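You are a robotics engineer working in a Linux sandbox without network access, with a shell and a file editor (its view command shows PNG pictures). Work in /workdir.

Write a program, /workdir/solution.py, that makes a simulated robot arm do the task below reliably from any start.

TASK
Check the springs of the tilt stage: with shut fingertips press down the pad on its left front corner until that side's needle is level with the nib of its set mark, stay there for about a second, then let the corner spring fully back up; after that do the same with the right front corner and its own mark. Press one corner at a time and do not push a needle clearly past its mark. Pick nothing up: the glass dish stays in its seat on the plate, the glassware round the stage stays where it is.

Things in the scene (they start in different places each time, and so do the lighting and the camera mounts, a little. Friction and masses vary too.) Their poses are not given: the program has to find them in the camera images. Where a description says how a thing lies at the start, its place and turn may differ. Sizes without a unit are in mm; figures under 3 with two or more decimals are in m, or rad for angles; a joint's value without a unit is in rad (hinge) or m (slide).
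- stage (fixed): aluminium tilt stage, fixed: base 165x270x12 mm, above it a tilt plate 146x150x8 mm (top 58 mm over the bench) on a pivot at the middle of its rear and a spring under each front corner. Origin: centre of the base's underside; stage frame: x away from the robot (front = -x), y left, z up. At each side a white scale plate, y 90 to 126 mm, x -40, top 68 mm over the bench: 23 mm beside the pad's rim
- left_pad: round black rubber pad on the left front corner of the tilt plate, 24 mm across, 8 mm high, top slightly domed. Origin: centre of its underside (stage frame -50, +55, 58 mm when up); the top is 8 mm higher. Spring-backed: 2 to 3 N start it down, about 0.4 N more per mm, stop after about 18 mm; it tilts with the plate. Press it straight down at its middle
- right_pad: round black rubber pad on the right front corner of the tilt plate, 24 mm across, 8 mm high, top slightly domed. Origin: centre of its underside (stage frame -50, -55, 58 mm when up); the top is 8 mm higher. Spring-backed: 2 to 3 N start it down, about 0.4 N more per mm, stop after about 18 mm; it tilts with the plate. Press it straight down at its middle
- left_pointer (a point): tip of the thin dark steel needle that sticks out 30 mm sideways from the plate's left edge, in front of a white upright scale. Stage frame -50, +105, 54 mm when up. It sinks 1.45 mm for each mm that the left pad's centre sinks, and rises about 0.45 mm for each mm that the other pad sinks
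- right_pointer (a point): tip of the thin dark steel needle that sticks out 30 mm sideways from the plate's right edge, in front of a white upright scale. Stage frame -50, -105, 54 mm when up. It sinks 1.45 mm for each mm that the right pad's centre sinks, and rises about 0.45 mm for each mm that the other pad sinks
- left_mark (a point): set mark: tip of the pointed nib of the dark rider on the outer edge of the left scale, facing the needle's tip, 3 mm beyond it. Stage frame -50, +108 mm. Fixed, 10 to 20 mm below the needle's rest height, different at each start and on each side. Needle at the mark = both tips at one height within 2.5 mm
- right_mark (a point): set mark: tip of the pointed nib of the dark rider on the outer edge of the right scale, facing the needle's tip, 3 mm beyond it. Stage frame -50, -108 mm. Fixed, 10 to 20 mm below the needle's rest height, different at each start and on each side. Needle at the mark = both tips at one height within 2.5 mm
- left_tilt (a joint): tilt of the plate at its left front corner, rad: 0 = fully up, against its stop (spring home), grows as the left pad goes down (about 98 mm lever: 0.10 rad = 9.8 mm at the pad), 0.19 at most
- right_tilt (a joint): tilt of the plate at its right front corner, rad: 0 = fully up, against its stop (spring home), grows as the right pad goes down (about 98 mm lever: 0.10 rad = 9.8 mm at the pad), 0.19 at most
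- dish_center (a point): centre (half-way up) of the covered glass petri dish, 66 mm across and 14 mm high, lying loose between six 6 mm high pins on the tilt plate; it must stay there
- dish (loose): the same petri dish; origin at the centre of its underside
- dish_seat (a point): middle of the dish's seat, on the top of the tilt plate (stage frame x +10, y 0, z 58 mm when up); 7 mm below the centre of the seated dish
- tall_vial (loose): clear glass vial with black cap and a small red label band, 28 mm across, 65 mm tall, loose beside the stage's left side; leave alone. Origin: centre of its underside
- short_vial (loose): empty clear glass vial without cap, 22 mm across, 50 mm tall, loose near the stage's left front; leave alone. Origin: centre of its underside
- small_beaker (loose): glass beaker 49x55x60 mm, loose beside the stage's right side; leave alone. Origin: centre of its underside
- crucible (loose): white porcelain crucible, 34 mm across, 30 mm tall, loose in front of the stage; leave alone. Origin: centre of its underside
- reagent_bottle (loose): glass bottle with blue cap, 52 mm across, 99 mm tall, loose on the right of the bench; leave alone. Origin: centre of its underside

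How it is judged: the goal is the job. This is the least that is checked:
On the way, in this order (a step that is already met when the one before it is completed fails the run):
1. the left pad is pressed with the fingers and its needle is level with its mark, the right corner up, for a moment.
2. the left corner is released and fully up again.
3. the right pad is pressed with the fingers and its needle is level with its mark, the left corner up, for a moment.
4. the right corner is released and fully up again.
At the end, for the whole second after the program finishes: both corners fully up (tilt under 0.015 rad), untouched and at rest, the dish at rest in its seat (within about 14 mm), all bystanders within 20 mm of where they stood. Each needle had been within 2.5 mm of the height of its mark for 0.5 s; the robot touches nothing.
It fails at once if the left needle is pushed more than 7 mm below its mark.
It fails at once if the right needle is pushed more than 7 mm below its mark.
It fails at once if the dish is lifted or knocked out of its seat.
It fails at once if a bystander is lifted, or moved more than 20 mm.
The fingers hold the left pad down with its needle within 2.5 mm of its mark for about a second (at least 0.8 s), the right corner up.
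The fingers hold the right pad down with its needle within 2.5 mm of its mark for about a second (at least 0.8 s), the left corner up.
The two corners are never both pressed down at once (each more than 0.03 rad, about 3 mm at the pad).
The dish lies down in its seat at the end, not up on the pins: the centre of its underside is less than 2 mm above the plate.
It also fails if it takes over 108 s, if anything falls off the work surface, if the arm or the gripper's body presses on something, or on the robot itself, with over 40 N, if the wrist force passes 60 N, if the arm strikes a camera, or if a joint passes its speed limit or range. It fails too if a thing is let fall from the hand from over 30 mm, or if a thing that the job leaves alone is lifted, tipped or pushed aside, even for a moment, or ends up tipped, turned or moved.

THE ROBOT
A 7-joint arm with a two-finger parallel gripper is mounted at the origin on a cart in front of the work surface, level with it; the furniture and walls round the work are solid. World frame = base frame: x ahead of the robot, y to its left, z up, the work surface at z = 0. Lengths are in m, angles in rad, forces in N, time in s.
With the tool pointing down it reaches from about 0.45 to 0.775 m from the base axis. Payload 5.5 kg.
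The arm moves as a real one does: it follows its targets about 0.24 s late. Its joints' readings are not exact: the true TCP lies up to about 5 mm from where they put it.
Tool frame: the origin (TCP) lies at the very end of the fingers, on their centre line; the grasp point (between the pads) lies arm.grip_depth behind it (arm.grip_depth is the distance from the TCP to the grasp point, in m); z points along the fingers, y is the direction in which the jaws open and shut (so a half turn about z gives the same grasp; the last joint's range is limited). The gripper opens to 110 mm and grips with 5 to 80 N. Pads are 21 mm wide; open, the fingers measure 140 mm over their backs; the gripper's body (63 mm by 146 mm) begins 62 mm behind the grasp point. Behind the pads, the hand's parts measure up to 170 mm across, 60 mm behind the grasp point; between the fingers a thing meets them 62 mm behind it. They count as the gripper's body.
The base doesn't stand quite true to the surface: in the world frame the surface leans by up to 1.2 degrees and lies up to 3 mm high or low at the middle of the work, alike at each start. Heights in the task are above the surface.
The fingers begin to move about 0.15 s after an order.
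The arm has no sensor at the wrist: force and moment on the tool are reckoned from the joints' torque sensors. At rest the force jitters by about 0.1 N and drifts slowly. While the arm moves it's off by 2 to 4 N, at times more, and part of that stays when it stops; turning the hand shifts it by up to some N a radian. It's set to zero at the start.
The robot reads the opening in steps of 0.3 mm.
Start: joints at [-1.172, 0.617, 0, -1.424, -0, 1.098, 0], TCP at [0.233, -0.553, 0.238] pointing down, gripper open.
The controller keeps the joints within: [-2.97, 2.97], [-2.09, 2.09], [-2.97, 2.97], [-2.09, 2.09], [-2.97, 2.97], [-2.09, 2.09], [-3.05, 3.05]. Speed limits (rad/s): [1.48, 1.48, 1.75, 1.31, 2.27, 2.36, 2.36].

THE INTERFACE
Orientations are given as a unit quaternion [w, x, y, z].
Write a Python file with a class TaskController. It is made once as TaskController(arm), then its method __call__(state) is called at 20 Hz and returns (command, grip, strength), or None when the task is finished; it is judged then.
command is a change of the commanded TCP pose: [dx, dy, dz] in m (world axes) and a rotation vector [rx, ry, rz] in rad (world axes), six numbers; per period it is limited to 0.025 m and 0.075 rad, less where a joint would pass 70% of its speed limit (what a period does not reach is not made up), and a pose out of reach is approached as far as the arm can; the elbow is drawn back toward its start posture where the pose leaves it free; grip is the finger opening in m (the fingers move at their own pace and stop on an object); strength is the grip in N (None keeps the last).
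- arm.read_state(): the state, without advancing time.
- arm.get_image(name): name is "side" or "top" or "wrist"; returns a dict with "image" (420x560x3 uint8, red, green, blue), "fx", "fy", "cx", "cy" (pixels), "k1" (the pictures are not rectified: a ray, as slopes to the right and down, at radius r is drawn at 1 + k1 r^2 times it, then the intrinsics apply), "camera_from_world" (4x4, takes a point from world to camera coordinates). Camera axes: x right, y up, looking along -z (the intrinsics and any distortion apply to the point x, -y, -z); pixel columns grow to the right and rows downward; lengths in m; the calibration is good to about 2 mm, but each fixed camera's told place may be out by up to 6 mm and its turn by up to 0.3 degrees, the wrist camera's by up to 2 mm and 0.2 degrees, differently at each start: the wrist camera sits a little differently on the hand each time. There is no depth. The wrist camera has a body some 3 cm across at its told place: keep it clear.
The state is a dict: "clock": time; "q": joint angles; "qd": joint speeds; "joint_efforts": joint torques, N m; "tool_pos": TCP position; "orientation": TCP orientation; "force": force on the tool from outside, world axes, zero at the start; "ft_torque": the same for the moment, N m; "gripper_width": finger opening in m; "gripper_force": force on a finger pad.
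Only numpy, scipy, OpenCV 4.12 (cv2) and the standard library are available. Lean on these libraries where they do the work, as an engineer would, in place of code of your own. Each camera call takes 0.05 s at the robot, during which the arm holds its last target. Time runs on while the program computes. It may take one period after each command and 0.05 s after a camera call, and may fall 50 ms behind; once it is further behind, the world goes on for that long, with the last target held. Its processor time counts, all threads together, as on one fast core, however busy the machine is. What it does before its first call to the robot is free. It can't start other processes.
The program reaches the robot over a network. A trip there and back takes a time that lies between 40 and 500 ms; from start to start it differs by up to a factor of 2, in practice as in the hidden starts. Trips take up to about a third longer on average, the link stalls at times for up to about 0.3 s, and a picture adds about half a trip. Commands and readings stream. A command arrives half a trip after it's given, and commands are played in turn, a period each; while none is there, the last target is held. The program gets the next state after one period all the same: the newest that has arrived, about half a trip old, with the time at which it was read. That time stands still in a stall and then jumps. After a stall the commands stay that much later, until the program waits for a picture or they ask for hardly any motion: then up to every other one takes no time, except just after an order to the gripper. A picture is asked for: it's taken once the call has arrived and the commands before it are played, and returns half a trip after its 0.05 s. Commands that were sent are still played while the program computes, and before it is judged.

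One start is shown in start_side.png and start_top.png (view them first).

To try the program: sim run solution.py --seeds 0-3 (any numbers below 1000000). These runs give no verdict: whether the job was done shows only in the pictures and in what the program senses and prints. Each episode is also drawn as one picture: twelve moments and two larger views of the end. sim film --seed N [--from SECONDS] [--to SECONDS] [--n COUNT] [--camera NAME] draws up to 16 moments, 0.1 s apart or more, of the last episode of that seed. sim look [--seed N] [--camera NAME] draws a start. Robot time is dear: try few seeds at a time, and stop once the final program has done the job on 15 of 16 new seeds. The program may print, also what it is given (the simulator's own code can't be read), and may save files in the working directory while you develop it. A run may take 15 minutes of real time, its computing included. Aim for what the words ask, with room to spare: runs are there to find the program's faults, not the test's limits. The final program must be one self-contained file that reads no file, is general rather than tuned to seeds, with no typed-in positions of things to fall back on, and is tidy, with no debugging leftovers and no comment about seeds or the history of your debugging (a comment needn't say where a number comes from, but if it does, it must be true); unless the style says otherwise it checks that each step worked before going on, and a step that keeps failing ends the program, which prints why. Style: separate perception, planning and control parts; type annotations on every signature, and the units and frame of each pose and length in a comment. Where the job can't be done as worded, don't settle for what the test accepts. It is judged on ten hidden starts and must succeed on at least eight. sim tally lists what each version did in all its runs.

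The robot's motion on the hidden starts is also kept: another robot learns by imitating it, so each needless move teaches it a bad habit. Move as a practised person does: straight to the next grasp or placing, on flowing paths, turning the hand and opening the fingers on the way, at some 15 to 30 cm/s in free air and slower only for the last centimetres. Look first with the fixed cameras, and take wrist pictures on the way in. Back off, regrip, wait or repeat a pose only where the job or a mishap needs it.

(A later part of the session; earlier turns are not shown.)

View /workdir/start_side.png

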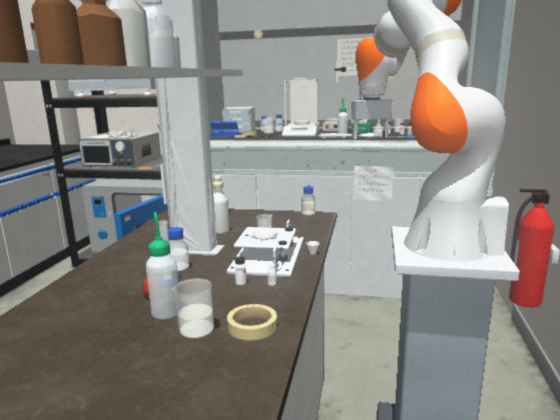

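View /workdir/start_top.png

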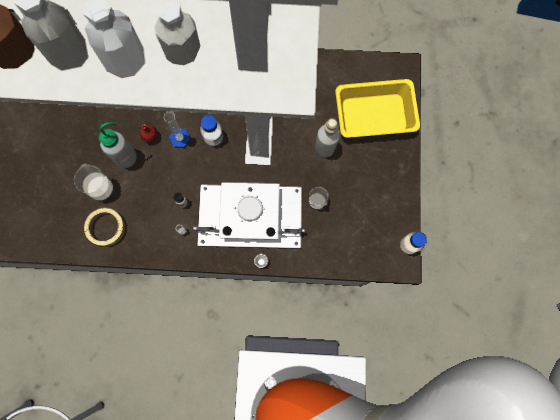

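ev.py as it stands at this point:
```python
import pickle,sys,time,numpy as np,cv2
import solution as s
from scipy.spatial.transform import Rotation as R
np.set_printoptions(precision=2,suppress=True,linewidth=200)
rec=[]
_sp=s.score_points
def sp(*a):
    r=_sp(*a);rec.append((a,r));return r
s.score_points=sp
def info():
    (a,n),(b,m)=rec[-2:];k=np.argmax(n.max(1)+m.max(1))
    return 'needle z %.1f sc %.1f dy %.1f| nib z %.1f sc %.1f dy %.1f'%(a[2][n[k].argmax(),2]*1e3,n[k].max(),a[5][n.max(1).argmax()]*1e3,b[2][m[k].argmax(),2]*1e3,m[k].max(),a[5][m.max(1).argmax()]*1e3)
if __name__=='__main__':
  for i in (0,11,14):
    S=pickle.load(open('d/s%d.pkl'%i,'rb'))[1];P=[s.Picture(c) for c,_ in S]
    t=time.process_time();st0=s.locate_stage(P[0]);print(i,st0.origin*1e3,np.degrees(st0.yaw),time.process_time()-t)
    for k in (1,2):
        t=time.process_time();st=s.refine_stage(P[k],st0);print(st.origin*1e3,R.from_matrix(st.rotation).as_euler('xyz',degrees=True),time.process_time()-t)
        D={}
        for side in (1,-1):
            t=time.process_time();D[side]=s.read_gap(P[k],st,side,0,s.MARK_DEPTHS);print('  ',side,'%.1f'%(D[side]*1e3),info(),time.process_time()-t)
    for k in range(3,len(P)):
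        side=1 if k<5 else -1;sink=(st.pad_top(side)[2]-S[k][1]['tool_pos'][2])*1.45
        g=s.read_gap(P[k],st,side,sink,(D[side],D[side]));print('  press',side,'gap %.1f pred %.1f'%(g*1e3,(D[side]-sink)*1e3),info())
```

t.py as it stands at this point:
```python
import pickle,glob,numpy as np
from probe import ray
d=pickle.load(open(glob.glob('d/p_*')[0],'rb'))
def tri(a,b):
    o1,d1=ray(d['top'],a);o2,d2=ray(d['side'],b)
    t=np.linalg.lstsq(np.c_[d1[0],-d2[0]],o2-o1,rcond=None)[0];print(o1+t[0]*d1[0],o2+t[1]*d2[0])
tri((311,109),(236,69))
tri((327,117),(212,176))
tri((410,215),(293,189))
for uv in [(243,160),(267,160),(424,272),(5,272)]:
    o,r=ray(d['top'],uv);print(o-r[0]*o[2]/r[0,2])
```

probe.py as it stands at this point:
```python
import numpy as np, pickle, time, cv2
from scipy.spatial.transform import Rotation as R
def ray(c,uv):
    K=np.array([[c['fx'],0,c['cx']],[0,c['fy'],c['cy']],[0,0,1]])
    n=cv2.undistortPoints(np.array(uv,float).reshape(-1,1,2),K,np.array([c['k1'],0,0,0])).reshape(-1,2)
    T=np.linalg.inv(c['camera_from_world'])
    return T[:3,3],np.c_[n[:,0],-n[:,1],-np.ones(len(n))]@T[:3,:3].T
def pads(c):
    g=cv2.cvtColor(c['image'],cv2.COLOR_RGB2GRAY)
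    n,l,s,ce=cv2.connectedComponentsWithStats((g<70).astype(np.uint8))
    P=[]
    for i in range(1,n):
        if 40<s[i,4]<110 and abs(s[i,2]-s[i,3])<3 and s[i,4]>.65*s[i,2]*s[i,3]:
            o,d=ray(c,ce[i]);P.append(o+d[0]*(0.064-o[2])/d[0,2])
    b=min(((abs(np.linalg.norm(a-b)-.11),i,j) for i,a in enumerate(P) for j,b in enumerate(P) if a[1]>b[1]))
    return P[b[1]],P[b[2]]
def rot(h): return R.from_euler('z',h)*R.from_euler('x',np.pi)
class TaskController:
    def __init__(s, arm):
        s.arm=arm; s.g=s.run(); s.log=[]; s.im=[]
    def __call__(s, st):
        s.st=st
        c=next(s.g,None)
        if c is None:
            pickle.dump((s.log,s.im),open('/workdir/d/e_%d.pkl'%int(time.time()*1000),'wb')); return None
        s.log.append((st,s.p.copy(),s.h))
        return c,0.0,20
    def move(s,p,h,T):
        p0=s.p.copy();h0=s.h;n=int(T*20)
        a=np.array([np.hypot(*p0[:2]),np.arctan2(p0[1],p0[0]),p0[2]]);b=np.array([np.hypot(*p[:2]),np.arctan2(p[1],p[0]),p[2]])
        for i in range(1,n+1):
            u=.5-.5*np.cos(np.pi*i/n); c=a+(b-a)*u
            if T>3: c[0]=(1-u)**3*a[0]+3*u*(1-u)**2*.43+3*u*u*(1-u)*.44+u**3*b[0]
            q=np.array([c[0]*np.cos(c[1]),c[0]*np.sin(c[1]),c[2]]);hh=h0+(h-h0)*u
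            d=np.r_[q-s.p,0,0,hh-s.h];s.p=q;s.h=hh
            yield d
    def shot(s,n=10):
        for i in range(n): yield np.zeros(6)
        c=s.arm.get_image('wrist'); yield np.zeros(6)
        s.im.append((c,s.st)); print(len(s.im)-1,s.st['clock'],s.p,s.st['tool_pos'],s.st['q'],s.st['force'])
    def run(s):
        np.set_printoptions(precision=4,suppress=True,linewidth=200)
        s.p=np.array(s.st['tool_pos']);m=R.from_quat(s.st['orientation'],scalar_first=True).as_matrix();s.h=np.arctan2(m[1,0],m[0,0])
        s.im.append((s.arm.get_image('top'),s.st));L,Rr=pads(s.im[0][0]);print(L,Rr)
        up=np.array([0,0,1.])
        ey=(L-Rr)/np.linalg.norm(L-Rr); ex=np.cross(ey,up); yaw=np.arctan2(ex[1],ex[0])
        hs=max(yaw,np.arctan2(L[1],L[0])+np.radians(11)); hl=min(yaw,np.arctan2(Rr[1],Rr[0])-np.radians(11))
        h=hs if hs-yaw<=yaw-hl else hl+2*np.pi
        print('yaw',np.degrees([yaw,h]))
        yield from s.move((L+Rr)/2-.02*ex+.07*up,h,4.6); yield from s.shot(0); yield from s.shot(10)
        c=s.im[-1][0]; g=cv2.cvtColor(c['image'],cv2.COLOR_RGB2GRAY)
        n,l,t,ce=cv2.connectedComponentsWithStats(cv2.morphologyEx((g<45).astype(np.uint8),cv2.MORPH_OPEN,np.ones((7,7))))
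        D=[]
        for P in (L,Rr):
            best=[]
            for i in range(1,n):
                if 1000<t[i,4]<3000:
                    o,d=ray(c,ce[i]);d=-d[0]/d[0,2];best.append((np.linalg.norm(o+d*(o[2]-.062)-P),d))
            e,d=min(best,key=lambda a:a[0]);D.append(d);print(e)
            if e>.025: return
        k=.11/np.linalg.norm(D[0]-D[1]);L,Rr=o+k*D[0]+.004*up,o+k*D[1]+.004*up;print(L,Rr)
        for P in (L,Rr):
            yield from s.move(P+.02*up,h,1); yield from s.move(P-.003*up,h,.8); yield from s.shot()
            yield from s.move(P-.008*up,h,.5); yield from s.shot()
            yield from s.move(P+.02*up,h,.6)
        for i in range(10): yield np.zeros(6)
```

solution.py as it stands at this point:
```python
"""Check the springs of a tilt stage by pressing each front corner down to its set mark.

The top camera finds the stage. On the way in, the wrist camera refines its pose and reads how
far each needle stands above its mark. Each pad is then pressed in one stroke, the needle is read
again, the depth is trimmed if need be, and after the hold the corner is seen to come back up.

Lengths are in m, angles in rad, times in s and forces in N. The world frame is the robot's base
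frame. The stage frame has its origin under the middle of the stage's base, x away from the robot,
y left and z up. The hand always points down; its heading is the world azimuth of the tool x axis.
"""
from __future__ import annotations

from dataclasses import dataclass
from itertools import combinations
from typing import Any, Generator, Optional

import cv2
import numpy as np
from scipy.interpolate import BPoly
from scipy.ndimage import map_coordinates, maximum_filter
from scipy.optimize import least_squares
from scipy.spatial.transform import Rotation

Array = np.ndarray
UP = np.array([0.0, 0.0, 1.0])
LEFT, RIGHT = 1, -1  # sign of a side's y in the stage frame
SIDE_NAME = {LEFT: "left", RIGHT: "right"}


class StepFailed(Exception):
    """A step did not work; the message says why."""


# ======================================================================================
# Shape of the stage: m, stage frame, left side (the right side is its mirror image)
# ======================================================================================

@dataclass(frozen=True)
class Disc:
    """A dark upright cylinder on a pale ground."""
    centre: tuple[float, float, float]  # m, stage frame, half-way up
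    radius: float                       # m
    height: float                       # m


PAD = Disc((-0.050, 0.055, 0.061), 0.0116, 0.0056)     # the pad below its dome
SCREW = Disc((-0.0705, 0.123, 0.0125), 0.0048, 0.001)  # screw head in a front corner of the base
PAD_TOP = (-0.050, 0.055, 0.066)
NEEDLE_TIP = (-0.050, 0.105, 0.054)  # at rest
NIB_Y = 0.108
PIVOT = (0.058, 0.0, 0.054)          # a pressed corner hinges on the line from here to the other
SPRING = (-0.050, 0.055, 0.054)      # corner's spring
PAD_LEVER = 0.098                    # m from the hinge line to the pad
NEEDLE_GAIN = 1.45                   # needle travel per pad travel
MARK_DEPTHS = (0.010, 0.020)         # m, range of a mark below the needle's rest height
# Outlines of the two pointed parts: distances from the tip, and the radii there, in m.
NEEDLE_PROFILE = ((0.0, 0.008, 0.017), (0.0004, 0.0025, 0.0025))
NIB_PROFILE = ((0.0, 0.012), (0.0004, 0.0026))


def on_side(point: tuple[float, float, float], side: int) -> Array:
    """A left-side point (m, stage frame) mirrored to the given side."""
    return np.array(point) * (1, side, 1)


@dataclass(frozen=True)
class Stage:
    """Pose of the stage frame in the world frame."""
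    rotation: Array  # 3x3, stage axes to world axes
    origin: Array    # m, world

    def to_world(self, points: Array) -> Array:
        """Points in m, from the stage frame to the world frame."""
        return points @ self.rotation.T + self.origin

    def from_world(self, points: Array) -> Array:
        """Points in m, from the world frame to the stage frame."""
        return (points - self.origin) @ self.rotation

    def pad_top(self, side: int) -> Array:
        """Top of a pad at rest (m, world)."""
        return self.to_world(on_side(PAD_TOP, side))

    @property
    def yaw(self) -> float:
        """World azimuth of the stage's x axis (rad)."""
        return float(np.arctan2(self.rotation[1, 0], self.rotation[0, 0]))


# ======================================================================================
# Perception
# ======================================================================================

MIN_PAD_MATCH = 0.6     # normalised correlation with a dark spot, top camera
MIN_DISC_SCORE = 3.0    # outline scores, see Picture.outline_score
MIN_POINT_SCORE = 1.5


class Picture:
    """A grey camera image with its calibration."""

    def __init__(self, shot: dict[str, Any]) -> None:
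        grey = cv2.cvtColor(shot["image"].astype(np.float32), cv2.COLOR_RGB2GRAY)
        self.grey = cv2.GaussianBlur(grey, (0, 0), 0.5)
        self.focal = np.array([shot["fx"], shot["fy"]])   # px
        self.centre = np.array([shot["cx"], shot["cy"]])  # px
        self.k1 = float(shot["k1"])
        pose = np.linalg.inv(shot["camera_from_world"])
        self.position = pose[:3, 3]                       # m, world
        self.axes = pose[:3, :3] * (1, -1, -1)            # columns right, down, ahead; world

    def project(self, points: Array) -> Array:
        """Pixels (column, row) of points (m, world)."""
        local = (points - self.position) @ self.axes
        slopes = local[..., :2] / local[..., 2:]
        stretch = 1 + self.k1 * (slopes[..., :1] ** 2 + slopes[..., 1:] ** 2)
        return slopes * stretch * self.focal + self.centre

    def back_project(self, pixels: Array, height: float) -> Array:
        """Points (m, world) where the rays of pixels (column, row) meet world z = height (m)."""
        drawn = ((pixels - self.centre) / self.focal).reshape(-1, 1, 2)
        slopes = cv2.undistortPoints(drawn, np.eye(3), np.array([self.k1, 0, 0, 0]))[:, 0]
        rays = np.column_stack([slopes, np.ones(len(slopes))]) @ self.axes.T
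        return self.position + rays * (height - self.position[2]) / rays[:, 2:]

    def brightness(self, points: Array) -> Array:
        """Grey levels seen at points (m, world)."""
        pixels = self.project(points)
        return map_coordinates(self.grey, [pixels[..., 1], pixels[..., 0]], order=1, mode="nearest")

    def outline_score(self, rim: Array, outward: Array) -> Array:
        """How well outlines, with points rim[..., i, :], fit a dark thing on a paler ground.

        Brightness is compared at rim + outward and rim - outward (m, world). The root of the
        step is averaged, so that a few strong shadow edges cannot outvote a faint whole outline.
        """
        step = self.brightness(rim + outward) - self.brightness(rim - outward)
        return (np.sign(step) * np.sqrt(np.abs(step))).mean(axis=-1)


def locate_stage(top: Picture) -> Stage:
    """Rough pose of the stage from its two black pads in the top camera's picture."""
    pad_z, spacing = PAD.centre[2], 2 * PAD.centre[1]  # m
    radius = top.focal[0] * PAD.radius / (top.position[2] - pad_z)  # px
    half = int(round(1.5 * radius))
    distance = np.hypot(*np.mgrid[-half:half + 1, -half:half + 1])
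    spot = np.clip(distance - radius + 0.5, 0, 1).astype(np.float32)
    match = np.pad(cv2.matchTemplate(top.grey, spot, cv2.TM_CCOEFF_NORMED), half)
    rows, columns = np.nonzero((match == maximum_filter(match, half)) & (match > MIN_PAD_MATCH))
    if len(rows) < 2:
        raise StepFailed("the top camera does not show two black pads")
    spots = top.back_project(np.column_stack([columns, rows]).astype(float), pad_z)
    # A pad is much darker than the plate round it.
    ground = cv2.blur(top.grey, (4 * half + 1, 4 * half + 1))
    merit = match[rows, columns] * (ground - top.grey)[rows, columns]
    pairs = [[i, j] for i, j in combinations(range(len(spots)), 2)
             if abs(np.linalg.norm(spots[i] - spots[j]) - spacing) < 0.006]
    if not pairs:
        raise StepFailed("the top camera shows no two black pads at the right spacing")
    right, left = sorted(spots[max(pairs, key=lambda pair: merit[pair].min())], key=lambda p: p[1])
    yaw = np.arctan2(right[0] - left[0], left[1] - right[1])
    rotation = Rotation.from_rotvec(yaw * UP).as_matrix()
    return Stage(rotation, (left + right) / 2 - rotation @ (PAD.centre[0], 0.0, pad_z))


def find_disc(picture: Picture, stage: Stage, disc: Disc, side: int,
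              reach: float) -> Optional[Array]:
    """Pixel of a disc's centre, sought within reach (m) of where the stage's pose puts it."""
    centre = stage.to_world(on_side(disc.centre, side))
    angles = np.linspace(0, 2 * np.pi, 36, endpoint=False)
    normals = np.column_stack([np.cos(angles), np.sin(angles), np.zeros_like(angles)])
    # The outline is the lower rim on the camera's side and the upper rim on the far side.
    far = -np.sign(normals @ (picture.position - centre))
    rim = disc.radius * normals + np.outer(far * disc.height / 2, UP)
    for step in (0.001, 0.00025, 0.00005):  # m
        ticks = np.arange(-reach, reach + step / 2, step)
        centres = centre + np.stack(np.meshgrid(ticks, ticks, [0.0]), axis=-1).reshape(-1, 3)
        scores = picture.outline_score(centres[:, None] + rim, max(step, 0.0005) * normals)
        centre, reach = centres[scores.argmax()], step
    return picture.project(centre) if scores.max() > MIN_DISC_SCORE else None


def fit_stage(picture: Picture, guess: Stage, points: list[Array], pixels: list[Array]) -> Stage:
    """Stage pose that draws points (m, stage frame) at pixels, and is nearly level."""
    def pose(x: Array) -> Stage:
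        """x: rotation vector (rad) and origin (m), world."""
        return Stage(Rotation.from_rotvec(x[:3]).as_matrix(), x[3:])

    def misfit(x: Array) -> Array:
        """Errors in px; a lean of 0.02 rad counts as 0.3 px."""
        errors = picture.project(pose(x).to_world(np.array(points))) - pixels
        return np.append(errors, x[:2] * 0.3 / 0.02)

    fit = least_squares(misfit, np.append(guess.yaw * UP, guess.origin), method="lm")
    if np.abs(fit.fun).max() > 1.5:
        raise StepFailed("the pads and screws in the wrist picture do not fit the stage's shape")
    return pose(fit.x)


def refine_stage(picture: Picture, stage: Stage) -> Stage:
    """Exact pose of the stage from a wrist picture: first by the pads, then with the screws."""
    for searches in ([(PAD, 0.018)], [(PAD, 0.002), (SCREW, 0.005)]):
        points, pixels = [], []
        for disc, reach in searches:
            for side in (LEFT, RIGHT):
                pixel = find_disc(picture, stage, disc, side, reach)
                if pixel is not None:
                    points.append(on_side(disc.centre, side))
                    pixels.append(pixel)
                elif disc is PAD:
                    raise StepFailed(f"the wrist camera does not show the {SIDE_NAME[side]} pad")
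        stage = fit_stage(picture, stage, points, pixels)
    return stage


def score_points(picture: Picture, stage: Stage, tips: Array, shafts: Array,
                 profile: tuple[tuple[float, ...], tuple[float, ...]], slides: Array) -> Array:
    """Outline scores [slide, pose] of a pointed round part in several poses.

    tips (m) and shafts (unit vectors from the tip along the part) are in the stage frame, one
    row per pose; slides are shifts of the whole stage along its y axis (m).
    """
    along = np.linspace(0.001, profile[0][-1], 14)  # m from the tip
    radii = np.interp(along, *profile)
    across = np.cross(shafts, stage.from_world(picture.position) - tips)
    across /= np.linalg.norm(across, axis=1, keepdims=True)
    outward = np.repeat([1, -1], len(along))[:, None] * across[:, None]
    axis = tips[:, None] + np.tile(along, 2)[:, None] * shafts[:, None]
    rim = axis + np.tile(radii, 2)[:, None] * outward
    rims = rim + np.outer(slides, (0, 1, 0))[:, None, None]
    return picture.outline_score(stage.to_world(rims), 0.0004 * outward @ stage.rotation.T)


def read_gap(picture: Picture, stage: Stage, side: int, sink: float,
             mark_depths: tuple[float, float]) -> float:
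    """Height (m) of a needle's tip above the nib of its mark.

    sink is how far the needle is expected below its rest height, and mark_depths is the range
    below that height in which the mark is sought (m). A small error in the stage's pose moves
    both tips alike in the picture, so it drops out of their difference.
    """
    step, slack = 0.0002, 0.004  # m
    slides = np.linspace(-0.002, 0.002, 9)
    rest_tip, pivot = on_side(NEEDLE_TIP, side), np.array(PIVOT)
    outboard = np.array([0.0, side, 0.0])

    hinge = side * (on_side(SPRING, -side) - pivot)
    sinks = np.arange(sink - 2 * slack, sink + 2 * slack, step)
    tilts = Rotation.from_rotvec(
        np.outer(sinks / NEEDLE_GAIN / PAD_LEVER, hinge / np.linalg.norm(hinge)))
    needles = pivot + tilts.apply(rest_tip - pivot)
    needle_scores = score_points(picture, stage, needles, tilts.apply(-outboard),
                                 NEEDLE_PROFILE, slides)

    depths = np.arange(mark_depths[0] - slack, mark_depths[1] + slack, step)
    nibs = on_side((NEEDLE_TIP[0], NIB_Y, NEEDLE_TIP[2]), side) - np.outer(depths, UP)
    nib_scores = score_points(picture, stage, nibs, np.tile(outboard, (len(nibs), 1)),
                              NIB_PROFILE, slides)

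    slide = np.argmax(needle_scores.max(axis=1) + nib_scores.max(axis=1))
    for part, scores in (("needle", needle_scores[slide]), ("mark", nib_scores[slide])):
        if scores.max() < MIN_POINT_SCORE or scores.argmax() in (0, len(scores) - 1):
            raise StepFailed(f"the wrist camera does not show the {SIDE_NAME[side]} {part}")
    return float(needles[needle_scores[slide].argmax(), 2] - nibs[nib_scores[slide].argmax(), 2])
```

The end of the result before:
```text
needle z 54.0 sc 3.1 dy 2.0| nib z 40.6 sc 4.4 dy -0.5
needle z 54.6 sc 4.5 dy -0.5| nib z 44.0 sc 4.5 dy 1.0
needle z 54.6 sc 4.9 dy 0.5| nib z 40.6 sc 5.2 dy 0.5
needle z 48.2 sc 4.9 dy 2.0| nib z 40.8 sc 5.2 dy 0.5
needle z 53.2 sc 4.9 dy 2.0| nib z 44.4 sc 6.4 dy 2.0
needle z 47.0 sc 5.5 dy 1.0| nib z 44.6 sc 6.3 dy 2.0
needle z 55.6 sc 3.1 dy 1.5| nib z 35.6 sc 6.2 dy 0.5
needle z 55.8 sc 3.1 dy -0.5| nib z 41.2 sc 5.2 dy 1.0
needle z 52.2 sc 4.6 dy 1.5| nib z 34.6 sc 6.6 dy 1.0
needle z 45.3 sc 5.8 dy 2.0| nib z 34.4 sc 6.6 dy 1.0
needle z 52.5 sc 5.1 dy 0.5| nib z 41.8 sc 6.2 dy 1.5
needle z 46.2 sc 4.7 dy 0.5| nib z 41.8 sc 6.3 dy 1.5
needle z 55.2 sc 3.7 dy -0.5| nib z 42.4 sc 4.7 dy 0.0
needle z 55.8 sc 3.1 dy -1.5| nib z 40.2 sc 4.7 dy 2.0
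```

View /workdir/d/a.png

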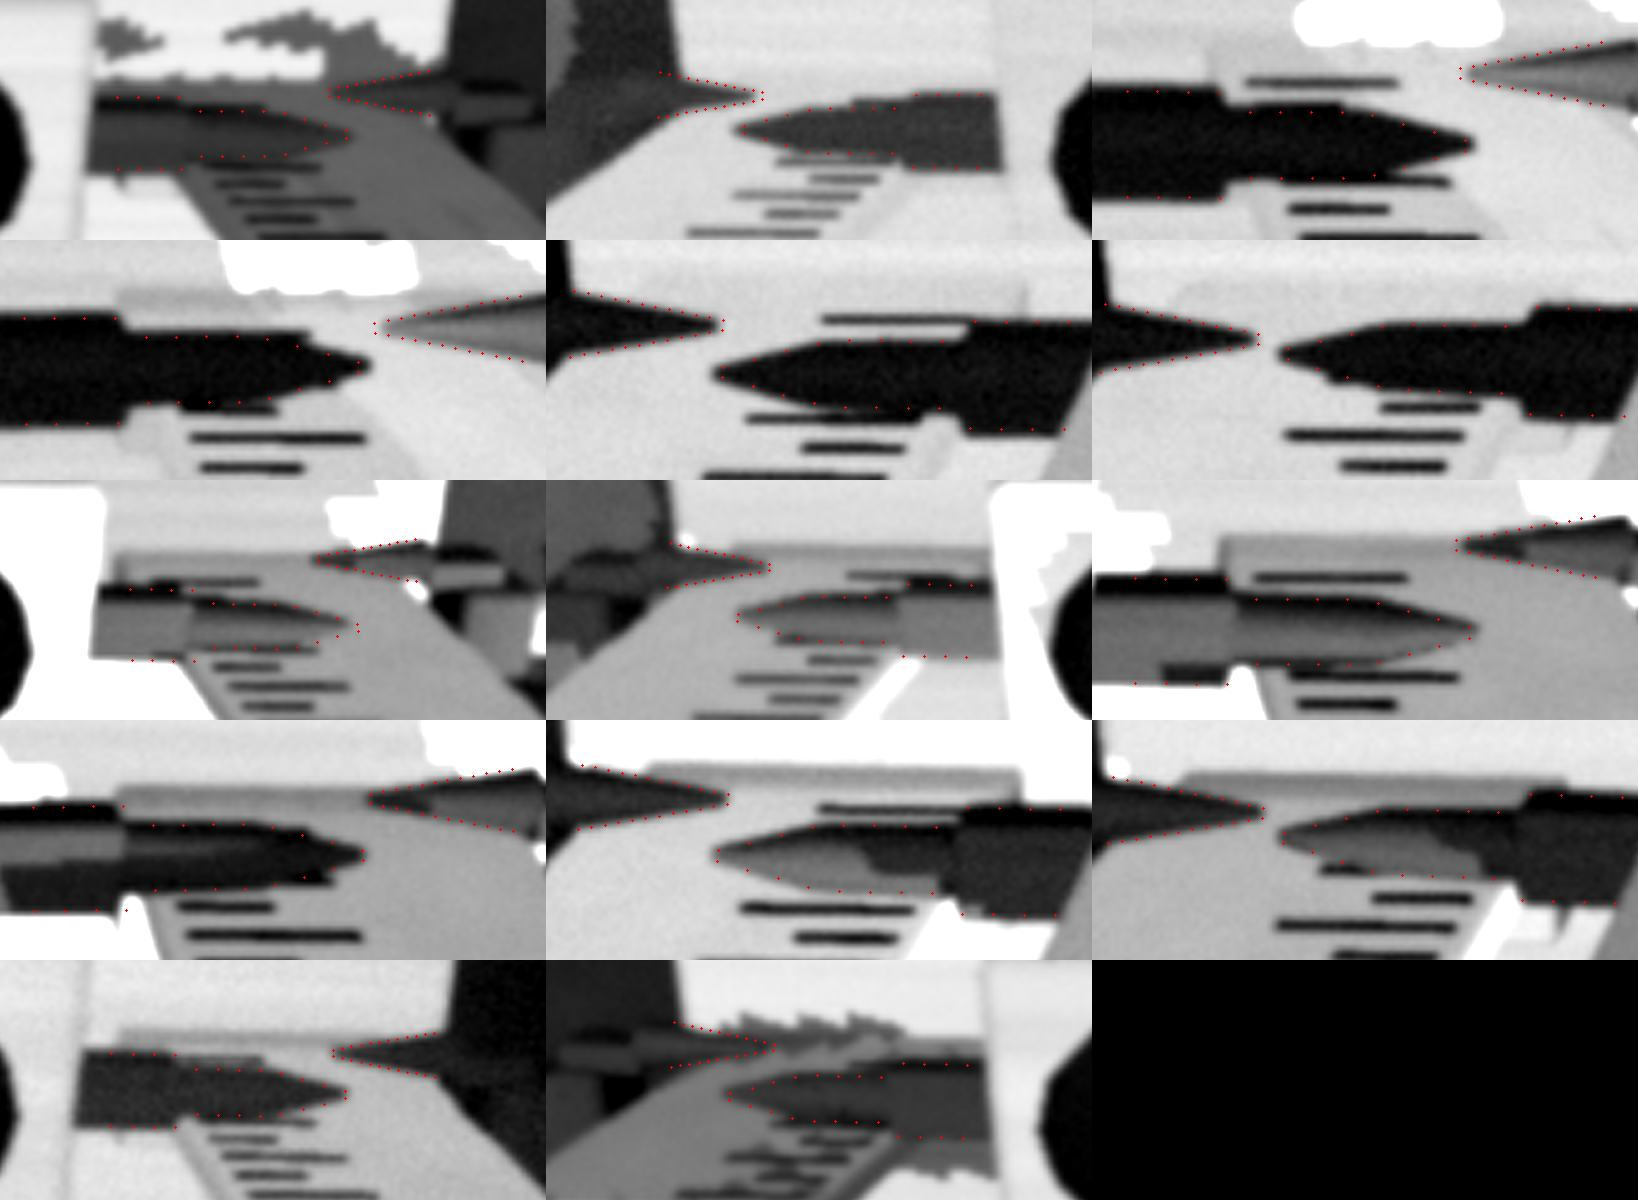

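```bash
cd /workdir; cat > t.py <<'E'
from ev import *
from scipy.optimize import minimize
s.MIN_POINT_SCORE=0
s.NEEDLE_PROFILE=((0,.008,.017,.0171,.026),(.0004,.0025,.0025,.004,.004))
for i in (0,11,14):
    S=pickle.load(open('d/s%d.pkl'%i,'rb'))[1];P=[s.Picture(c) for c,_ in S]
    st=s.refine_stage(P[2],s.locate_stage(P[0]));D={}
    for side in (1,-1): D[side]=s.read_gap(P[2],st,side,0,s.MARK_DEPTHS)
    for k in range(2,len(P)):
        t=S[k][1];M=R.from_quat(t['orientation'],scalar_first=True).as_matrix();print(i,k,(P[k].position-t['tool_pos'])@M*1e3)
        if k==2: continue
        side=1 if k<5 else -1;sink=(st.pad_top(side)[2]-S[k][1]['tool_pos'][2])*1.45
        s.read_gap(P[k],st,side,sink,(D[side],D[side]))
        print('   screw',[ (st.from_world(P[k].back_project(s.find_disc(P[k],st,s.SCREW,side,.004),st.to_world(s.on_side(s.SCREW.centre,side))[2]))*1e3)])
        if k in(3,5): pass
# per-station best radius
for part in (0,1):
  for al in np.arange(1,28 if part==0 else 16,1.5)*1e-3:
    rs=np.arange(0,.0055,.0001);tot=0
    for j in range(0,len(rec),2):
        (a,n),(b,m)=rec[j:j+2];k=np.argmax(n.max(1)+m.max(1));q,sc=((a,n),(b,m))[part];P,st=a[:2]
        jj=sc[k].argmax();tip=q[2][jj]+[0,0,0];sh=q[3][jj];ac=np.cross(sh,st.from_world(P.position)-tip);ac/=np.linalg.norm(ac)
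        out=np.array([ac,-ac]);rim=tip+al*sh+rs[:,None,None]*out
        tot=tot+P.outline_score(st.to_world(rim),.0004*out@st.rotation.T)
    print(part,round(al*1e3,1),round(rs[tot.argmax()]*1e3,1),round(tot.max()/len(rec)*2,1))
E
python3 t.py
```

```text
0 2 [ -66.54  -12.78 -138.03]
0 3 [ -66.52  -12.77 -138.1 ]
   screw [array([[-70.87, 123.67,  12.51]])]
0 4 [ -66.54  -12.78 -138.06]
   screw [array([[-70.83, 123.89,  12.51]])]
0 5 [ -66.53  -12.79 -138.14]
   screw [array([[ -70.33, -121.22,   12.54]])]
0 6 [ -66.54  -12.79 -138.07]
   screw [array([[ -70.28, -121.2 ,   12.54]])]
11 2 [ -66.52  -12.76 -138.02]
11 3 [ -66.53  -12.77 -138.1 ]
   screw [array([[-71.14, 123.38,  12.5 ]])]
11 4 [ -66.53  -12.77 -138.07]
   screw [array([[-71.17, 123.47,  12.5 ]])]
11 5 [ -66.53  -12.79 -138.15]
   screw [array([[ -70.19, -121.65,   12.52]])]
11 6 [ -66.54  -12.79 -138.07]
   screw [array([[ -70.12, -121.68,   12.52]])]
14 2 [ -66.54  -12.77 -138.03]
0 1.0 1.0 4.3
0 2.5 1.3 4.6
0 4.0 1.6 4.6
0 5.5 2.2 4.1
0 7.0 2.5 4.4
0 8.5 2.6 4.6
0 10.0 2.6 4.3
0 11.5 2.7 4.2
0 13.0 2.8 4.2
0 14.5 2.8 4.5
0 16.0 2.9 4.5
0 17.5 3.0 5.0
0 19.0 4.4 4.2
0 20.5 4.4 6.2
0 22.0 4.5 6.5
0 23.5 4.5 6.5
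0 25.0 4.5 6.7
0 26.5 4.5 6.8
1 1.0 0.9 4.7
1 2.5 1.0 5.2
1 4.0 1.3 5.4
1 5.5 1.6 5.7
1 7.0 1.8 5.8
1 8.5 2.1 5.8
1 10.0 2.3 5.5
1 11.5 2.8 3.9
1 13.0 2.9 2.6
1 14.5 2.8 1.8
```

```bash
cd /workdir; cat > t.py <<'E'
from ev import *
o=[]
for i in (0,11,14):
    S=pickle.load(open('d/s%d.pkl'%i,'rb'))[1];c,t=S[2];P=s.Picture(c)
    M=R.from_quat(t['orientation'],scalar_first=True).as_matrix()
    print({k:round(c[k],3) for k in('fx','cx','cy','k1')},R.from_matrix(M.T@P.axes).as_euler('zxy',degrees=True),t['gripper_width'])
    im=cv2.resize(np.clip(c['image'][250:380,150:310]*1.6,0,255).astype(np.uint8),None,fx=4,fy=4,interpolation=cv2.INTER_CUBIC)
    for x in (-.0105,0,.0105):
      for y in (-.015,0,.015):
        u=(P.project(t['tool_pos']+M@[x,y,0])-(150,250)+.5)*4-.5;cv2.circle(im,tuple(np.round(u).astype(int)),2,(255,0,0),-1)
    o.append(im)
cv2.imwrite('d/a.png',np.hstack(o)[:,:,::-1])
E
python3 t.py
```

View /workdir/d/a.png

```text
{'fx': 419.886, 'cx': 282.218, 'cy': 212.746, 'k1': -0.027} [-90.02  -0.06  14.98] 0.000506
{'fx': 419.886, 'cx': 282.218, 'cy': 212.746, 'k1': -0.027} [-90.02  -0.06  14.98] 0.000506
{'fx': 419.886, 'cx': 282.218, 'cy': 212.746, 'k1': -0.027} [-90.01  -0.06  14.98] 0.000506
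```

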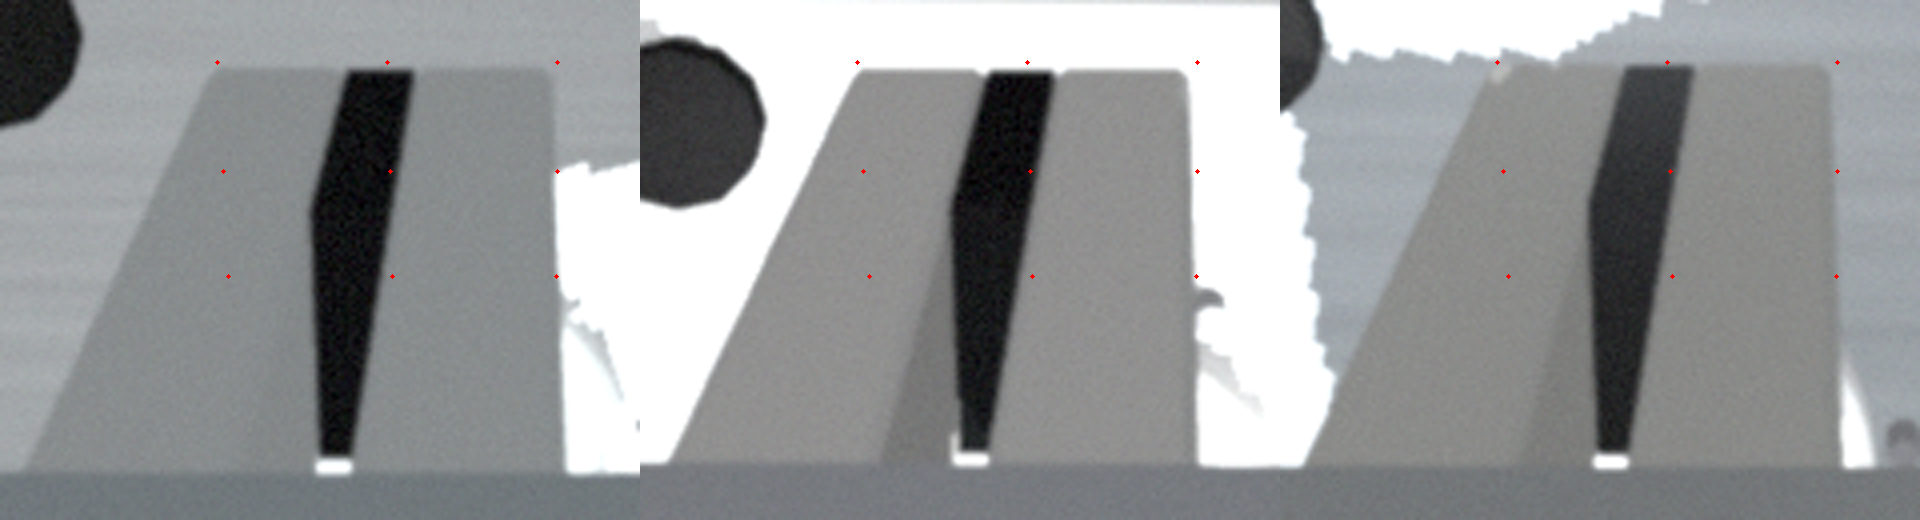

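```bash
cd /workdir; python3 - <<'E'
s=open('solution.py').read()
s=s.replace("""NEEDLE_PROFILE = ((0.0, 0.008, 0.017), (0.0004, 0.0025, 0.0025))
NIB_PROFILE = ((0.0, 0.012), (0.0004, 0.0026))
""","""NEEDLE_PROFILE = ((0.0, 0.0075, 0.0180, 0.0185, 0.0265), (0.0007, 0.0026, 0.0028, 0.0045, 0.0045))
NIB_PROFILE = ((0.0, 0.011), (0.0006, 0.0025))
""").replace("np.linspace(0.001, profile[0][-1], 14)","np.linspace(0.0005, profile[0][-1], 20)")
s=s.replace("from typing import Any, Generator, Optional","from typing import Any, Callable, Generator, Optional, TypeVar")
s+='''

# ======================================================================================
# Planning: a path is an array of rows (x, y, z, heading), the TCP's pose in m and rad, world
# ======================================================================================

PERIOD = 0.05          # s
FREE_SPEED = 0.28      # m/s
CONTACT_SPEED = 0.03   # m/s, on a pad and just above it
ACCELERATION = 0.45    # m/s^2
TURN_RATE = 1.4        # rad/s
CONTACT_ZONE = 0.004   # m above a pad's top, in which the hand keeps to CONTACT_SPEED
PLUMB_HEIGHT = 0.012   # m above a pad's top, below which the hand moves straight up or down
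MIN_RADIUS = 0.435     # m from the base axis, for the viewing poses
WRIST_GAP = 0.20       # rad either side of the radial heading, kept free for the last joint's stop
CAMERA_LEFT = 0.0128   # m, wrist camera from the TCP along the tool's -y
CAMERA_ABOVE = 0.138   # m, wrist camera from the TCP along the tool's -z
SAMPLES = np.linspace(0, 1, 200)


def azimuth(point: Array) -> float:
    """Bearing (rad) of a point (m, world) from the base axis."""
    return float(np.arctan2(point[1], point[0]))


def choose_heading(stage: Stage) -> float:
    """Heading (rad, world) that puts the wrist camera most squarely in front of the scales.

    The last joint meets its stop where the heading equals the hand's bearing, so the hand turns
    to one side of both pads' bearings or the other. The result is unwrapped to match.
    """
    clockwise = max(stage.yaw, azimuth(stage.pad_top(LEFT)) + WRIST_GAP)
    anticlockwise = min(stage.yaw, azimuth(stage.pad_top(RIGHT)) - WRIST_GAP)
    if clockwise - stage.yaw <= stage.yaw - anticlockwise:
        return clockwise
    return anticlockwise + 2 * np.pi


def viewpoint(stage: Stage, heading: float, setback: float, height: float) -> Array:
    """TCP position (m, world) from which the wrist camera sees both scales.

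    It lies setback in front of the pads and height above them (m).
    """
    point = stage.to_world(np.array([PAD_TOP[0] - setback, 0.0, PAD_TOP[2] + height]))
    point -= CAMERA_LEFT * np.array([-np.sin(heading), np.cos(heading), 0.0])
    point[:2] *= max(1.0, MIN_RADIUS / np.linalg.norm(point[:2]))
    return point


def bezier(*controls: Array) -> Array:
    """Points along the Bezier curve of the given control points."""
    return BPoly(np.array(controls)[:, None], [0, 1])(SAMPLES)


def timed(points: Array, headings: Array | float, slow_below: float = -np.inf) -> Array:
    """A path with one row per period along points (m, world), from rest to rest.

    The hand keeps to CONTACT_SPEED below the world height slow_below (m).
    """
    poses = np.column_stack([points, np.broadcast_to(headings, len(points))])
    steps = np.maximum(np.linalg.norm(np.diff(points, axis=0), axis=1), 1e-9)
    arc = np.append(0, np.cumsum(steps))
    limit = np.where(points[:, 2] < slow_below, CONTACT_SPEED, FREE_SPEED)
    limit = np.minimum(limit, TURN_RATE / np.maximum(np.abs(np.gradient(poses[:, 3], arc)), 1e-9))
    limit[[0, -1]] = 0
    speed = np.sqrt((limit ** 2 + 2 * ACCELERATION * np.abs(arc[:, None] - arc)).min(axis=1))
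    times = np.append(0, np.cumsum(2 * steps / (speed[:-1] + speed[1:])))
    ticks = np.linspace(0, times[-1], int(np.ceil(times[-1] / PERIOD)) + 1)[1:]
    return np.column_stack([np.interp(ticks, times, column) for column in poses.T])


def plan_approach(pose: Array, view: Array, heading: float) -> Array:
    """Path from pose to the position view (m, world), turning to heading (rad) on the way.

    The hand draws in early and then swings round the base: further out, the wrist would meet
    the shelf over the bench, and a straight line would pass inside the arm's reach.
    """
    inner = np.linalg.norm(view[:2])
    radii = inner + (np.linalg.norm(pose[:2]) - inner) * (1 - SAMPLES) ** 3
    bearings = azimuth(pose) + (azimuth(view) - azimuth(pose)) * SAMPLES
    heights = pose[2] + (view[2] - pose[2]) * SAMPLES
    points = np.column_stack([radii * np.cos(bearings), radii * np.sin(bearings), heights])
    return timed(points, pose[3] + (heading - pose[3]) * SAMPLES)


def pad_curve(above: Array, pad: Array, bottom: Array) -> Array:
    """Points from above, curving into the plumb line of pad and down it to bottom (m, world)."""
    entry = pad + PLUMB_HEIGHT * UP
    corner = np.append(pad[:2], (above[2] + 2 * entry[2]) / 3 + 0.006)
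    return np.vstack([bezier(above, corner, entry), bezier(entry, bottom)[1:]])


def plan_press(pose: Array, pad: Array, stroke: float) -> Array:
    """Path from pose onto the top of a pad (m, world) and a further stroke (m) down."""
    return timed(pad_curve(pose[:3], pad, pad - stroke * UP), pose[3], pad[2] + CONTACT_ZONE)


def plan_release(pose: Array, pad: Array, view: Array) -> Array:
    """Path from pose, up past the top of a pad and on to the position view (m, world)."""
    return timed(pad_curve(view, pad, pose[:3])[::-1], pose[3], pad[2])


def plan_vertical(pose: Array, rise: float, slow_below: float = np.inf) -> Array:
    """Path from pose straight up by rise (m), slow below the world height slow_below (m)."""
    return timed(bezier(pose[:3], pose[:3] + rise * UP), pose[3], slow_below)


# ======================================================================================
# Control
# ======================================================================================

GRIP_FORCE = 20.0        # N, fingers shut
SHUT_WIDTH = 0.003       # m
MAX_PUSH = 25.0          # N of upward force gained during a move; a spring gives 10 at most
STROKE_GAIN = 1.3        # needle travel per hand travel: under NEEDLE_GAIN, as the contact gives
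FIRST_MARGIN = 0.004     # m above its mark at which the first needle is aimed, before it is read
LEVEL_TOLERANCE = 0.0012  # m between needle and mark
REST_TOLERANCE = 0.002   # m between a released needle and its rest height
MAX_TRIM = 0.009         # m, total change of a planned stroke
MAX_READINGS = 5         # per press
MAX_PICTURES = 3         # per reading
HOLD_TIME = 1.1          # s

T = TypeVar("T")
Motion = Generator[Array, None, T]  # yields one pose change per period, then returns a T


class TaskController:
    """Runs the job as one generator of pose changes."""

    def __init__(self, arm: Any) -> None:
        self.arm = arm
        self.state: dict[str, Any] = {}
        self.pose = np.zeros(4)  # commanded TCP pose: x, y, z (m) and heading (rad), world
        self.job = self.run()

    def __call__(self, state: dict[str, Any]) -> Optional[tuple[Array, float, float]]:
        self.state = state
        command = next(self.job, None)
        return None if command is None else (command, 0.0, GRIP_FORCE)

    # ---- moving and looking ----

    def measured_pose(self, near: float) -> Array:
        """TCP pose as the arm reads it (m, rad, world), the heading unwrapped about near (rad)."""
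        tool = Rotation.from_quat(self.state["orientation"], scalar_first=True)
        turn = azimuth(tool.as_matrix()[:, 0]) - near
        return np.append(self.state["tool_pos"], near + (turn + np.pi) % (2 * np.pi) - np.pi)

    def follow(self, path: Array) -> Motion[None]:
        """Stream a path to the arm; give up if the hand runs into something stiff."""
        push = self.state["force"][2]  # N
        for pose in path:
            if self.state["force"][2] - push > MAX_PUSH:
                raise StepFailed("the fingers met something stiffer than the springs")
            change, self.pose = pose - self.pose, pose
            yield np.append(change[:3], change[3] * UP)

    def stay(self, duration: float) -> Motion[None]:
        """Keep the commanded pose for duration (s)."""
        for _ in range(int(np.ceil(duration / PERIOD - 1e-6))):
            yield np.zeros(6)

    def look(self, camera: str, read: Callable[[Picture], T]) -> Motion[T]:
        """Take a picture and return what read makes of it, trying afresh if that fails."""
        for _ in range(MAX_PICTURES - 1):
            try:
                return read(Picture(self.arm.get_image(camera)))
            except StepFailed:
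                yield from self.stay(0.2)
        return read(Picture(self.arm.get_image(camera)))

    def confirm_arrival(self) -> Motion[None]:
        """See that the arm has reached the commanded pose; if it fell short, plan on from there."""
        for _ in range(int(2.0 / PERIOD)):
            yield from self.stay(PERIOD)
            if np.linalg.norm(self.state["tool_pos"] - self.pose[:3]) < 0.004:
                return
        reached = self.measured_pose(self.pose[3])
        if np.linalg.norm(reached[:3] - self.pose[:3]) > 0.03:
            raise StepFailed("the arm did not reach its viewing pose")
        self.pose = reached

    # ---- steps of the job ----

    def survey(self) -> Motion[tuple[Stage, dict[int, float]]]:
        """Go to the stage; return its pose and each mark's depth (m) below its resting needle."""
        rough = yield from self.look("top", locate_stage)
        heading = choose_heading(rough)
        yield from self.follow(
            plan_approach(self.pose, viewpoint(rough, heading, 0.02, 0.06), heading))
        yield from self.stay(0.2)

        def read(picture: Picture) -> tuple[Stage, dict[int, float]]:
            stage = refine_stage(picture, rough)
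            return stage, {side: read_gap(picture, stage, side, 0.0, MARK_DEPTHS)
                           for side in (LEFT, RIGHT)}

        found = yield from self.look("wrist", read)
        yield from self.confirm_arrival()
        if self.state["gripper_width"] > SHUT_WIDTH:
            raise StepFailed("the fingers did not shut")
        return found

    def press(self, stage: Stage, side: int, depth: float, extra: float) -> Motion[float]:
        """Press a pad until its needle is level with the mark, and hold it there.

        depth (m) is the mark's depth below the resting needle. extra (m) is added to the stroke
        that this calls for; the extra that proved right is returned.
        """
        pad = stage.pad_top(side)
        stroke = depth / STROKE_GAIN
        yield from self.follow(plan_press(self.pose, pad, stroke + extra))
        planned_z = self.pose[2]

        def read(picture: Picture) -> float:
            """The needle's height above the mark (m) once the hand has stopped."""
            to_go = picture.position[2] - CAMERA_ABOVE - self.pose[2]
            return read_gap(picture, stage, side, depth, (depth, depth)) - STROKE_GAIN * to_go

        for _ in range(MAX_READINGS):
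            arrived = self.state["clock"]
            yield from self.stay(0.3)
            gap = yield from self.look("wrist", read)
            level_z = self.pose[2] - gap / STROKE_GAIN
            if abs(gap) < LEVEL_TOLERANCE:
                yield from self.stay(PERIOD)
                yield from self.stay(max(HOLD_TIME - (self.state["clock"] - arrived), 0.25))
                print(f"{SIDE_NAME[side]} needle held {1000 * gap:+.1f} mm from its mark")
                return pad[2] - level_z - stroke
            if abs(level_z - planned_z) > MAX_TRIM:
                break
            yield from self.follow(plan_vertical(self.pose, level_z - self.pose[2]))
        raise StepFailed(f"the {SIDE_NAME[side]} needle does not come level with its mark")

    def release(self, stage: Stage, side: int, depth: float, view: Array) -> Motion[None]:
        """Lift off a pad to view (m, world); see the needle back at depth (m) above its mark."""
        yield from self.follow(plan_release(self.pose, stage.pad_top(side), view))
        yield from self.stay(0.2)

        def read(picture: Picture) -> None:
            if read_gap(picture, stage, side, 0.0, (depth, depth)) < depth - REST_TOLERANCE:
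                raise StepFailed(f"the {SIDE_NAME[side]} corner did not spring back up")

        yield from self.look("wrist", read)
        print(f"{SIDE_NAME[side]} corner is back up")

    def check_springs(self) -> Motion[None]:
        """The whole job. The first press shows where the fingers really meet the pads."""
        stage, depths = yield from self.survey()
        extra = yield from self.press(stage, LEFT, depths[LEFT], -FIRST_MARGIN / STROKE_GAIN)
        yield from self.release(stage, LEFT, depths[LEFT],
                                viewpoint(stage, self.pose[3], 0.0, 0.035))
        yield from self.confirm_arrival()
        yield from self.press(stage, RIGHT, depths[RIGHT], extra)
        yield from self.release(stage, RIGHT, depths[RIGHT], stage.pad_top(RIGHT) + 0.035 * UP)

    def run(self) -> Motion[None]:
        """Do the job; if a step fails, say why and lift the hand clear."""
        self.pose = self.measured_pose(azimuth(self.state["tool_pos"]) + np.pi)
        try:
            yield from self.check_springs()
        except StepFailed as failure:
            print(f"stopped: {failure}")
            rise = PAD_TOP[2] + 0.03 - self.pose[2]  # m
            if rise > 0.001:
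                yield from self.follow(plan_vertical(self.pose, rise))
'''
s=s.replace('''def plan_vertical(pose: Array, rise: float, slow_below: float = np.inf) -> Array:
    """Path from pose straight up by rise (m), slow below the world height slow_below (m)."""
    return timed(bezier(pose[:3], pose[:3] + rise * UP), pose[3], slow_below)''','''def plan_vertical(pose: Array, rise: float) -> Array:
    """Slow path from pose straight up by rise (m)."""
    return timed(bezier(pose[:3], pose[:3] + rise * UP), pose[3], np.inf)''')
open('solution.py','w').write(s)
E
cat > wrap.txt <<'E'

import pickle as _p, time as _t
_Base=TaskController
_gaps=[]
_rg=read_gap
def read_gap(pic,st,side,sink,md):
    _gaps.append([len(_shots)-1,st.rotation,st.origin,side,sink,md,None]); g=_rg(pic,st,side,sink,md); _gaps[-1][-1]=g; return g
_shots=[]
class _Arm:
    def __init__(s,a,c): s.a=a; s.c=c
    def get_image(s,n):
        r=s.a.get_image(n); _shots.append((r,s.c.state,s.c.pose.copy())); return r
class TaskController(_Base):
    def __init__(s,arm):
        super().__init__(_Arm(arm,s)); s.log=[]
    def __call__(s,st):
        r=super().__call__(st); s.log.append((st,s.pose.copy()))
        if r is None: _p.dump((s.log,_shots,_gaps),open('/workdir/d/e_%d.pkl'%int(_t.time()*1000),'wb'))
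        return r
E
cat > go.sh <<'E'
cat solution.py wrap.txt > dev.py
for i in "$@"; do sim run dev.py --seeds $i | grep -v '^1 run\|printed:\|drawn'; mv d/e_* d/r$i.pkl; done
E
python3 ev.py | head -30
python3 - <<'E'
import solution as s,numpy as np
np.set_printoptions(precision=3,suppress=True,linewidth=200)
p=s.plan_approach(np.array([.233,-.553,.238,1.97]),np.array([.44,.12,.126]),6.0);print(len(p),np.linalg.norm(np.diff(p[:,:3],axis=0),axis=1)*20,np.diff(p[:,3]).max())
pad=np.array([.47,.17,.066]);q=s.plan_press(p[-1],pad,.01);print((q[:,:3]-pad)*1e3);print((s.plan_release(q[-1],pad,pad+[0,0,.035])[:,2]-.066)*1e3,s.plan_vertical(q[-1],-.003)[:,2]*1e3)
E
```

```text
0 [510.16 111.47  -0.  ] -16.33445340261842 0.023287609000000042
[504.64 104.42  -1.63] [ -1.07   0.75 -17.52] 0.04843275499999988
   1 13.6 needle z 54.4 sc 4.1 dy -0.5| nib z 40.8 sc 4.4 dy 0.5 0.017651783999999893
   -1 10.8 needle z 54.6 sc 4.9 dy 1.0| nib z 43.8 sc 4.7 dy 0.5 0.01830914199999989
[504.63 104.42  -1.46] [ -1.07   0.72 -17.53] 0.04793341799999995
   1 13.4 needle z 54.2 sc 3.5 dy -1.0| nib z 40.8 sc 4.4 dy 0.5 0.010278913000000056
   -1 10.4 needle z 54.4 sc 4.9 dy 0.5| nib z 44.0 sc 4.7 dy 0.5 0.012622769000000034
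  press 1 gap 13.6 pred 10.4 needle z 54.2 sc 5.9 dy 0.5| nib z 40.6 sc 5.3 dy 1.0
  press 1 gap 7.0 pred 3.2 needle z 47.8 sc 5.8 dy 1.0| nib z 40.8 sc 5.2 dy 1.5
  press -1 gap 8.6 pred 4.4 needle z 53.2 sc 5.1 dy 2.0| nib z 44.6 sc 6.4 dy 1.0
  press -1 gap 2.4 pred -2.9 needle z 47.0 sc 6.0 dy 2.0| nib z 44.6 sc 6.4 dy 1.5
11 [479.93 185.18  -0.  ] -16.323577154146285 0.02125998600000001
[487.59 182.2   -3.17] [ -0.71   0.79 -17.05] 0.04741753900000001
   1 20.4 needle z 56.2 sc 3.7 dy -1.0| nib z 35.8 sc 5.9 dy 2.0 0.016956637999999913
   -1 14.6 needle z 56.0 sc 4.0 dy 0.0| nib z 41.4 sc 5.2 dy 0.0 0.015275644000000144
[487.68 181.65  -2.97] [ -0.7    0.73 -17.19] 0.048215853000000086
   1 19.6 needle z 55.4 sc 4.3 dy 0.0| nib z 35.8 sc 6.1 dy 1.5 0.01653372799999997
   -1 14.4 needle z 55.6 sc 4.3 dy 0.0| nib z 41.2 sc 5.3 dy 0.0 0.009186166999999967
  press 1 gap 17.2 pred 16.2 needle z 51.8 sc 5.9 dy 0.5| nib z 34.6 sc 6.3 dy 1.5
  press 1 gap 10.5 pred 9.0 needle z 45.1 sc 6.9 dy 0.5| nib z 34.6 sc 6.6 dy 1.5
  press -1 gap 10.7 pred 8.9 needle z 52.5 sc 5.5 dy 1.5| nib z 41.8 sc 6.2 dy 0.5
  press -1 gap 4.4 pred 1.6 needle z 46.2 sc 5.6 dy 1.0| nib z 41.8 sc 6.3 dy 1.0
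14 [505.84 -36.75  -0.  ] 12.46157740454516 0.020980878000000036
[504.55 -47.88  -0.77] [-0.23  1.06 11.43] 0.04556557700000008
   1 12.8 needle z 55.2 sc 4.1 dy -0.5| nib z 42.4 sc 4.7 dy 0.5 0.014432395999999903
   -1 15.0 needle z 55.4 sc 4.2 dy 0.0| nib z 40.4 sc 4.9 dy 0.5 0.010364291999999997
[504.49 -47.98  -0.64] [-0.25  1.02 11.43] 0.026682977000000108
   1 12.6 needle z 55.0 sc 3.9 dy -0.5| nib z 42.4 sc 4.7 dy 0.5 0.009838020000000114
   -1 15.2 needle z 55.6 sc 4.1 dy 0.0| nib z 40.4 sc 5.1 dy 1.0 0.00909209100000008
71 [0.033 0.034 0.079 0.098 0.12  0.143 0.164 0.186 0.209 0.23  0.253 0.272 0.277 0.277 0.277 0.277 0.277 0.277 0.277 0.276 0.273 0.27  0.267 0.264 0.261 0.259 0.256 0.254 0.252 0.25  0.248 0.246 0.245
 0.243 0.242 0.24  0.239 0.238 0.237 0.236 0.235 0.234 0.233 0.233 0.232 0.231 0.231 0.231 0.23  0.23  0.23  0.229 0.229 0.229 0.229 0.229 0.229 0.228 0.228 0.226 0.209 0.186 0.165 0.143 0.121 0.098
 0.076 0.047 0.027 0.027] 0.06914660591672028
[[-29.726 -49.543  59.762]
 [-28.995 -48.325  59.123]
 [-27.751 -46.251  58.018]
 [-26.014 -43.356  56.441]
 [-23.793 -39.654  54.357]
 [-21.101 -35.169  51.715]
 [-17.962 -29.936  48.441]
 [-14.41  -24.017  44.416]
 [-10.514 -17.523  39.45 ]
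 [ -6.774 -11.29   33.811]
 [ -3.78   -6.3    28.122]
 [ -1.619  -2.699  22.438]
 [ -0.373  -0.621  16.952]
 [ -0.     -0.     12.074]
 [  0.      0.      8.193]
 [  0.      0.      5.376]
 [  0.      0.      3.598]
 [  0.     -0.      2.138]
 [  0.      0.      0.678]
 [  0.      0.     -0.781]
 [  0.      0.     -2.241]
 [  0.      0.     -3.701]
 [  0.      0.     -5.161]
 [  0.     -0.     -6.621]
 [  0.      0.     -8.08 ]
 [  0.      0.     -9.466]
 [  0.      0.    -10.   ]]
[-9.48  -8.119 -6.678 -5.237 -3.797 -2.356 -0.915  0.608  2.983  6.394 10.844 16.332 22.028 26.698 30.33  32.924 34.48  35.   ] [55.609 54.5   53.391 53.   ]
```

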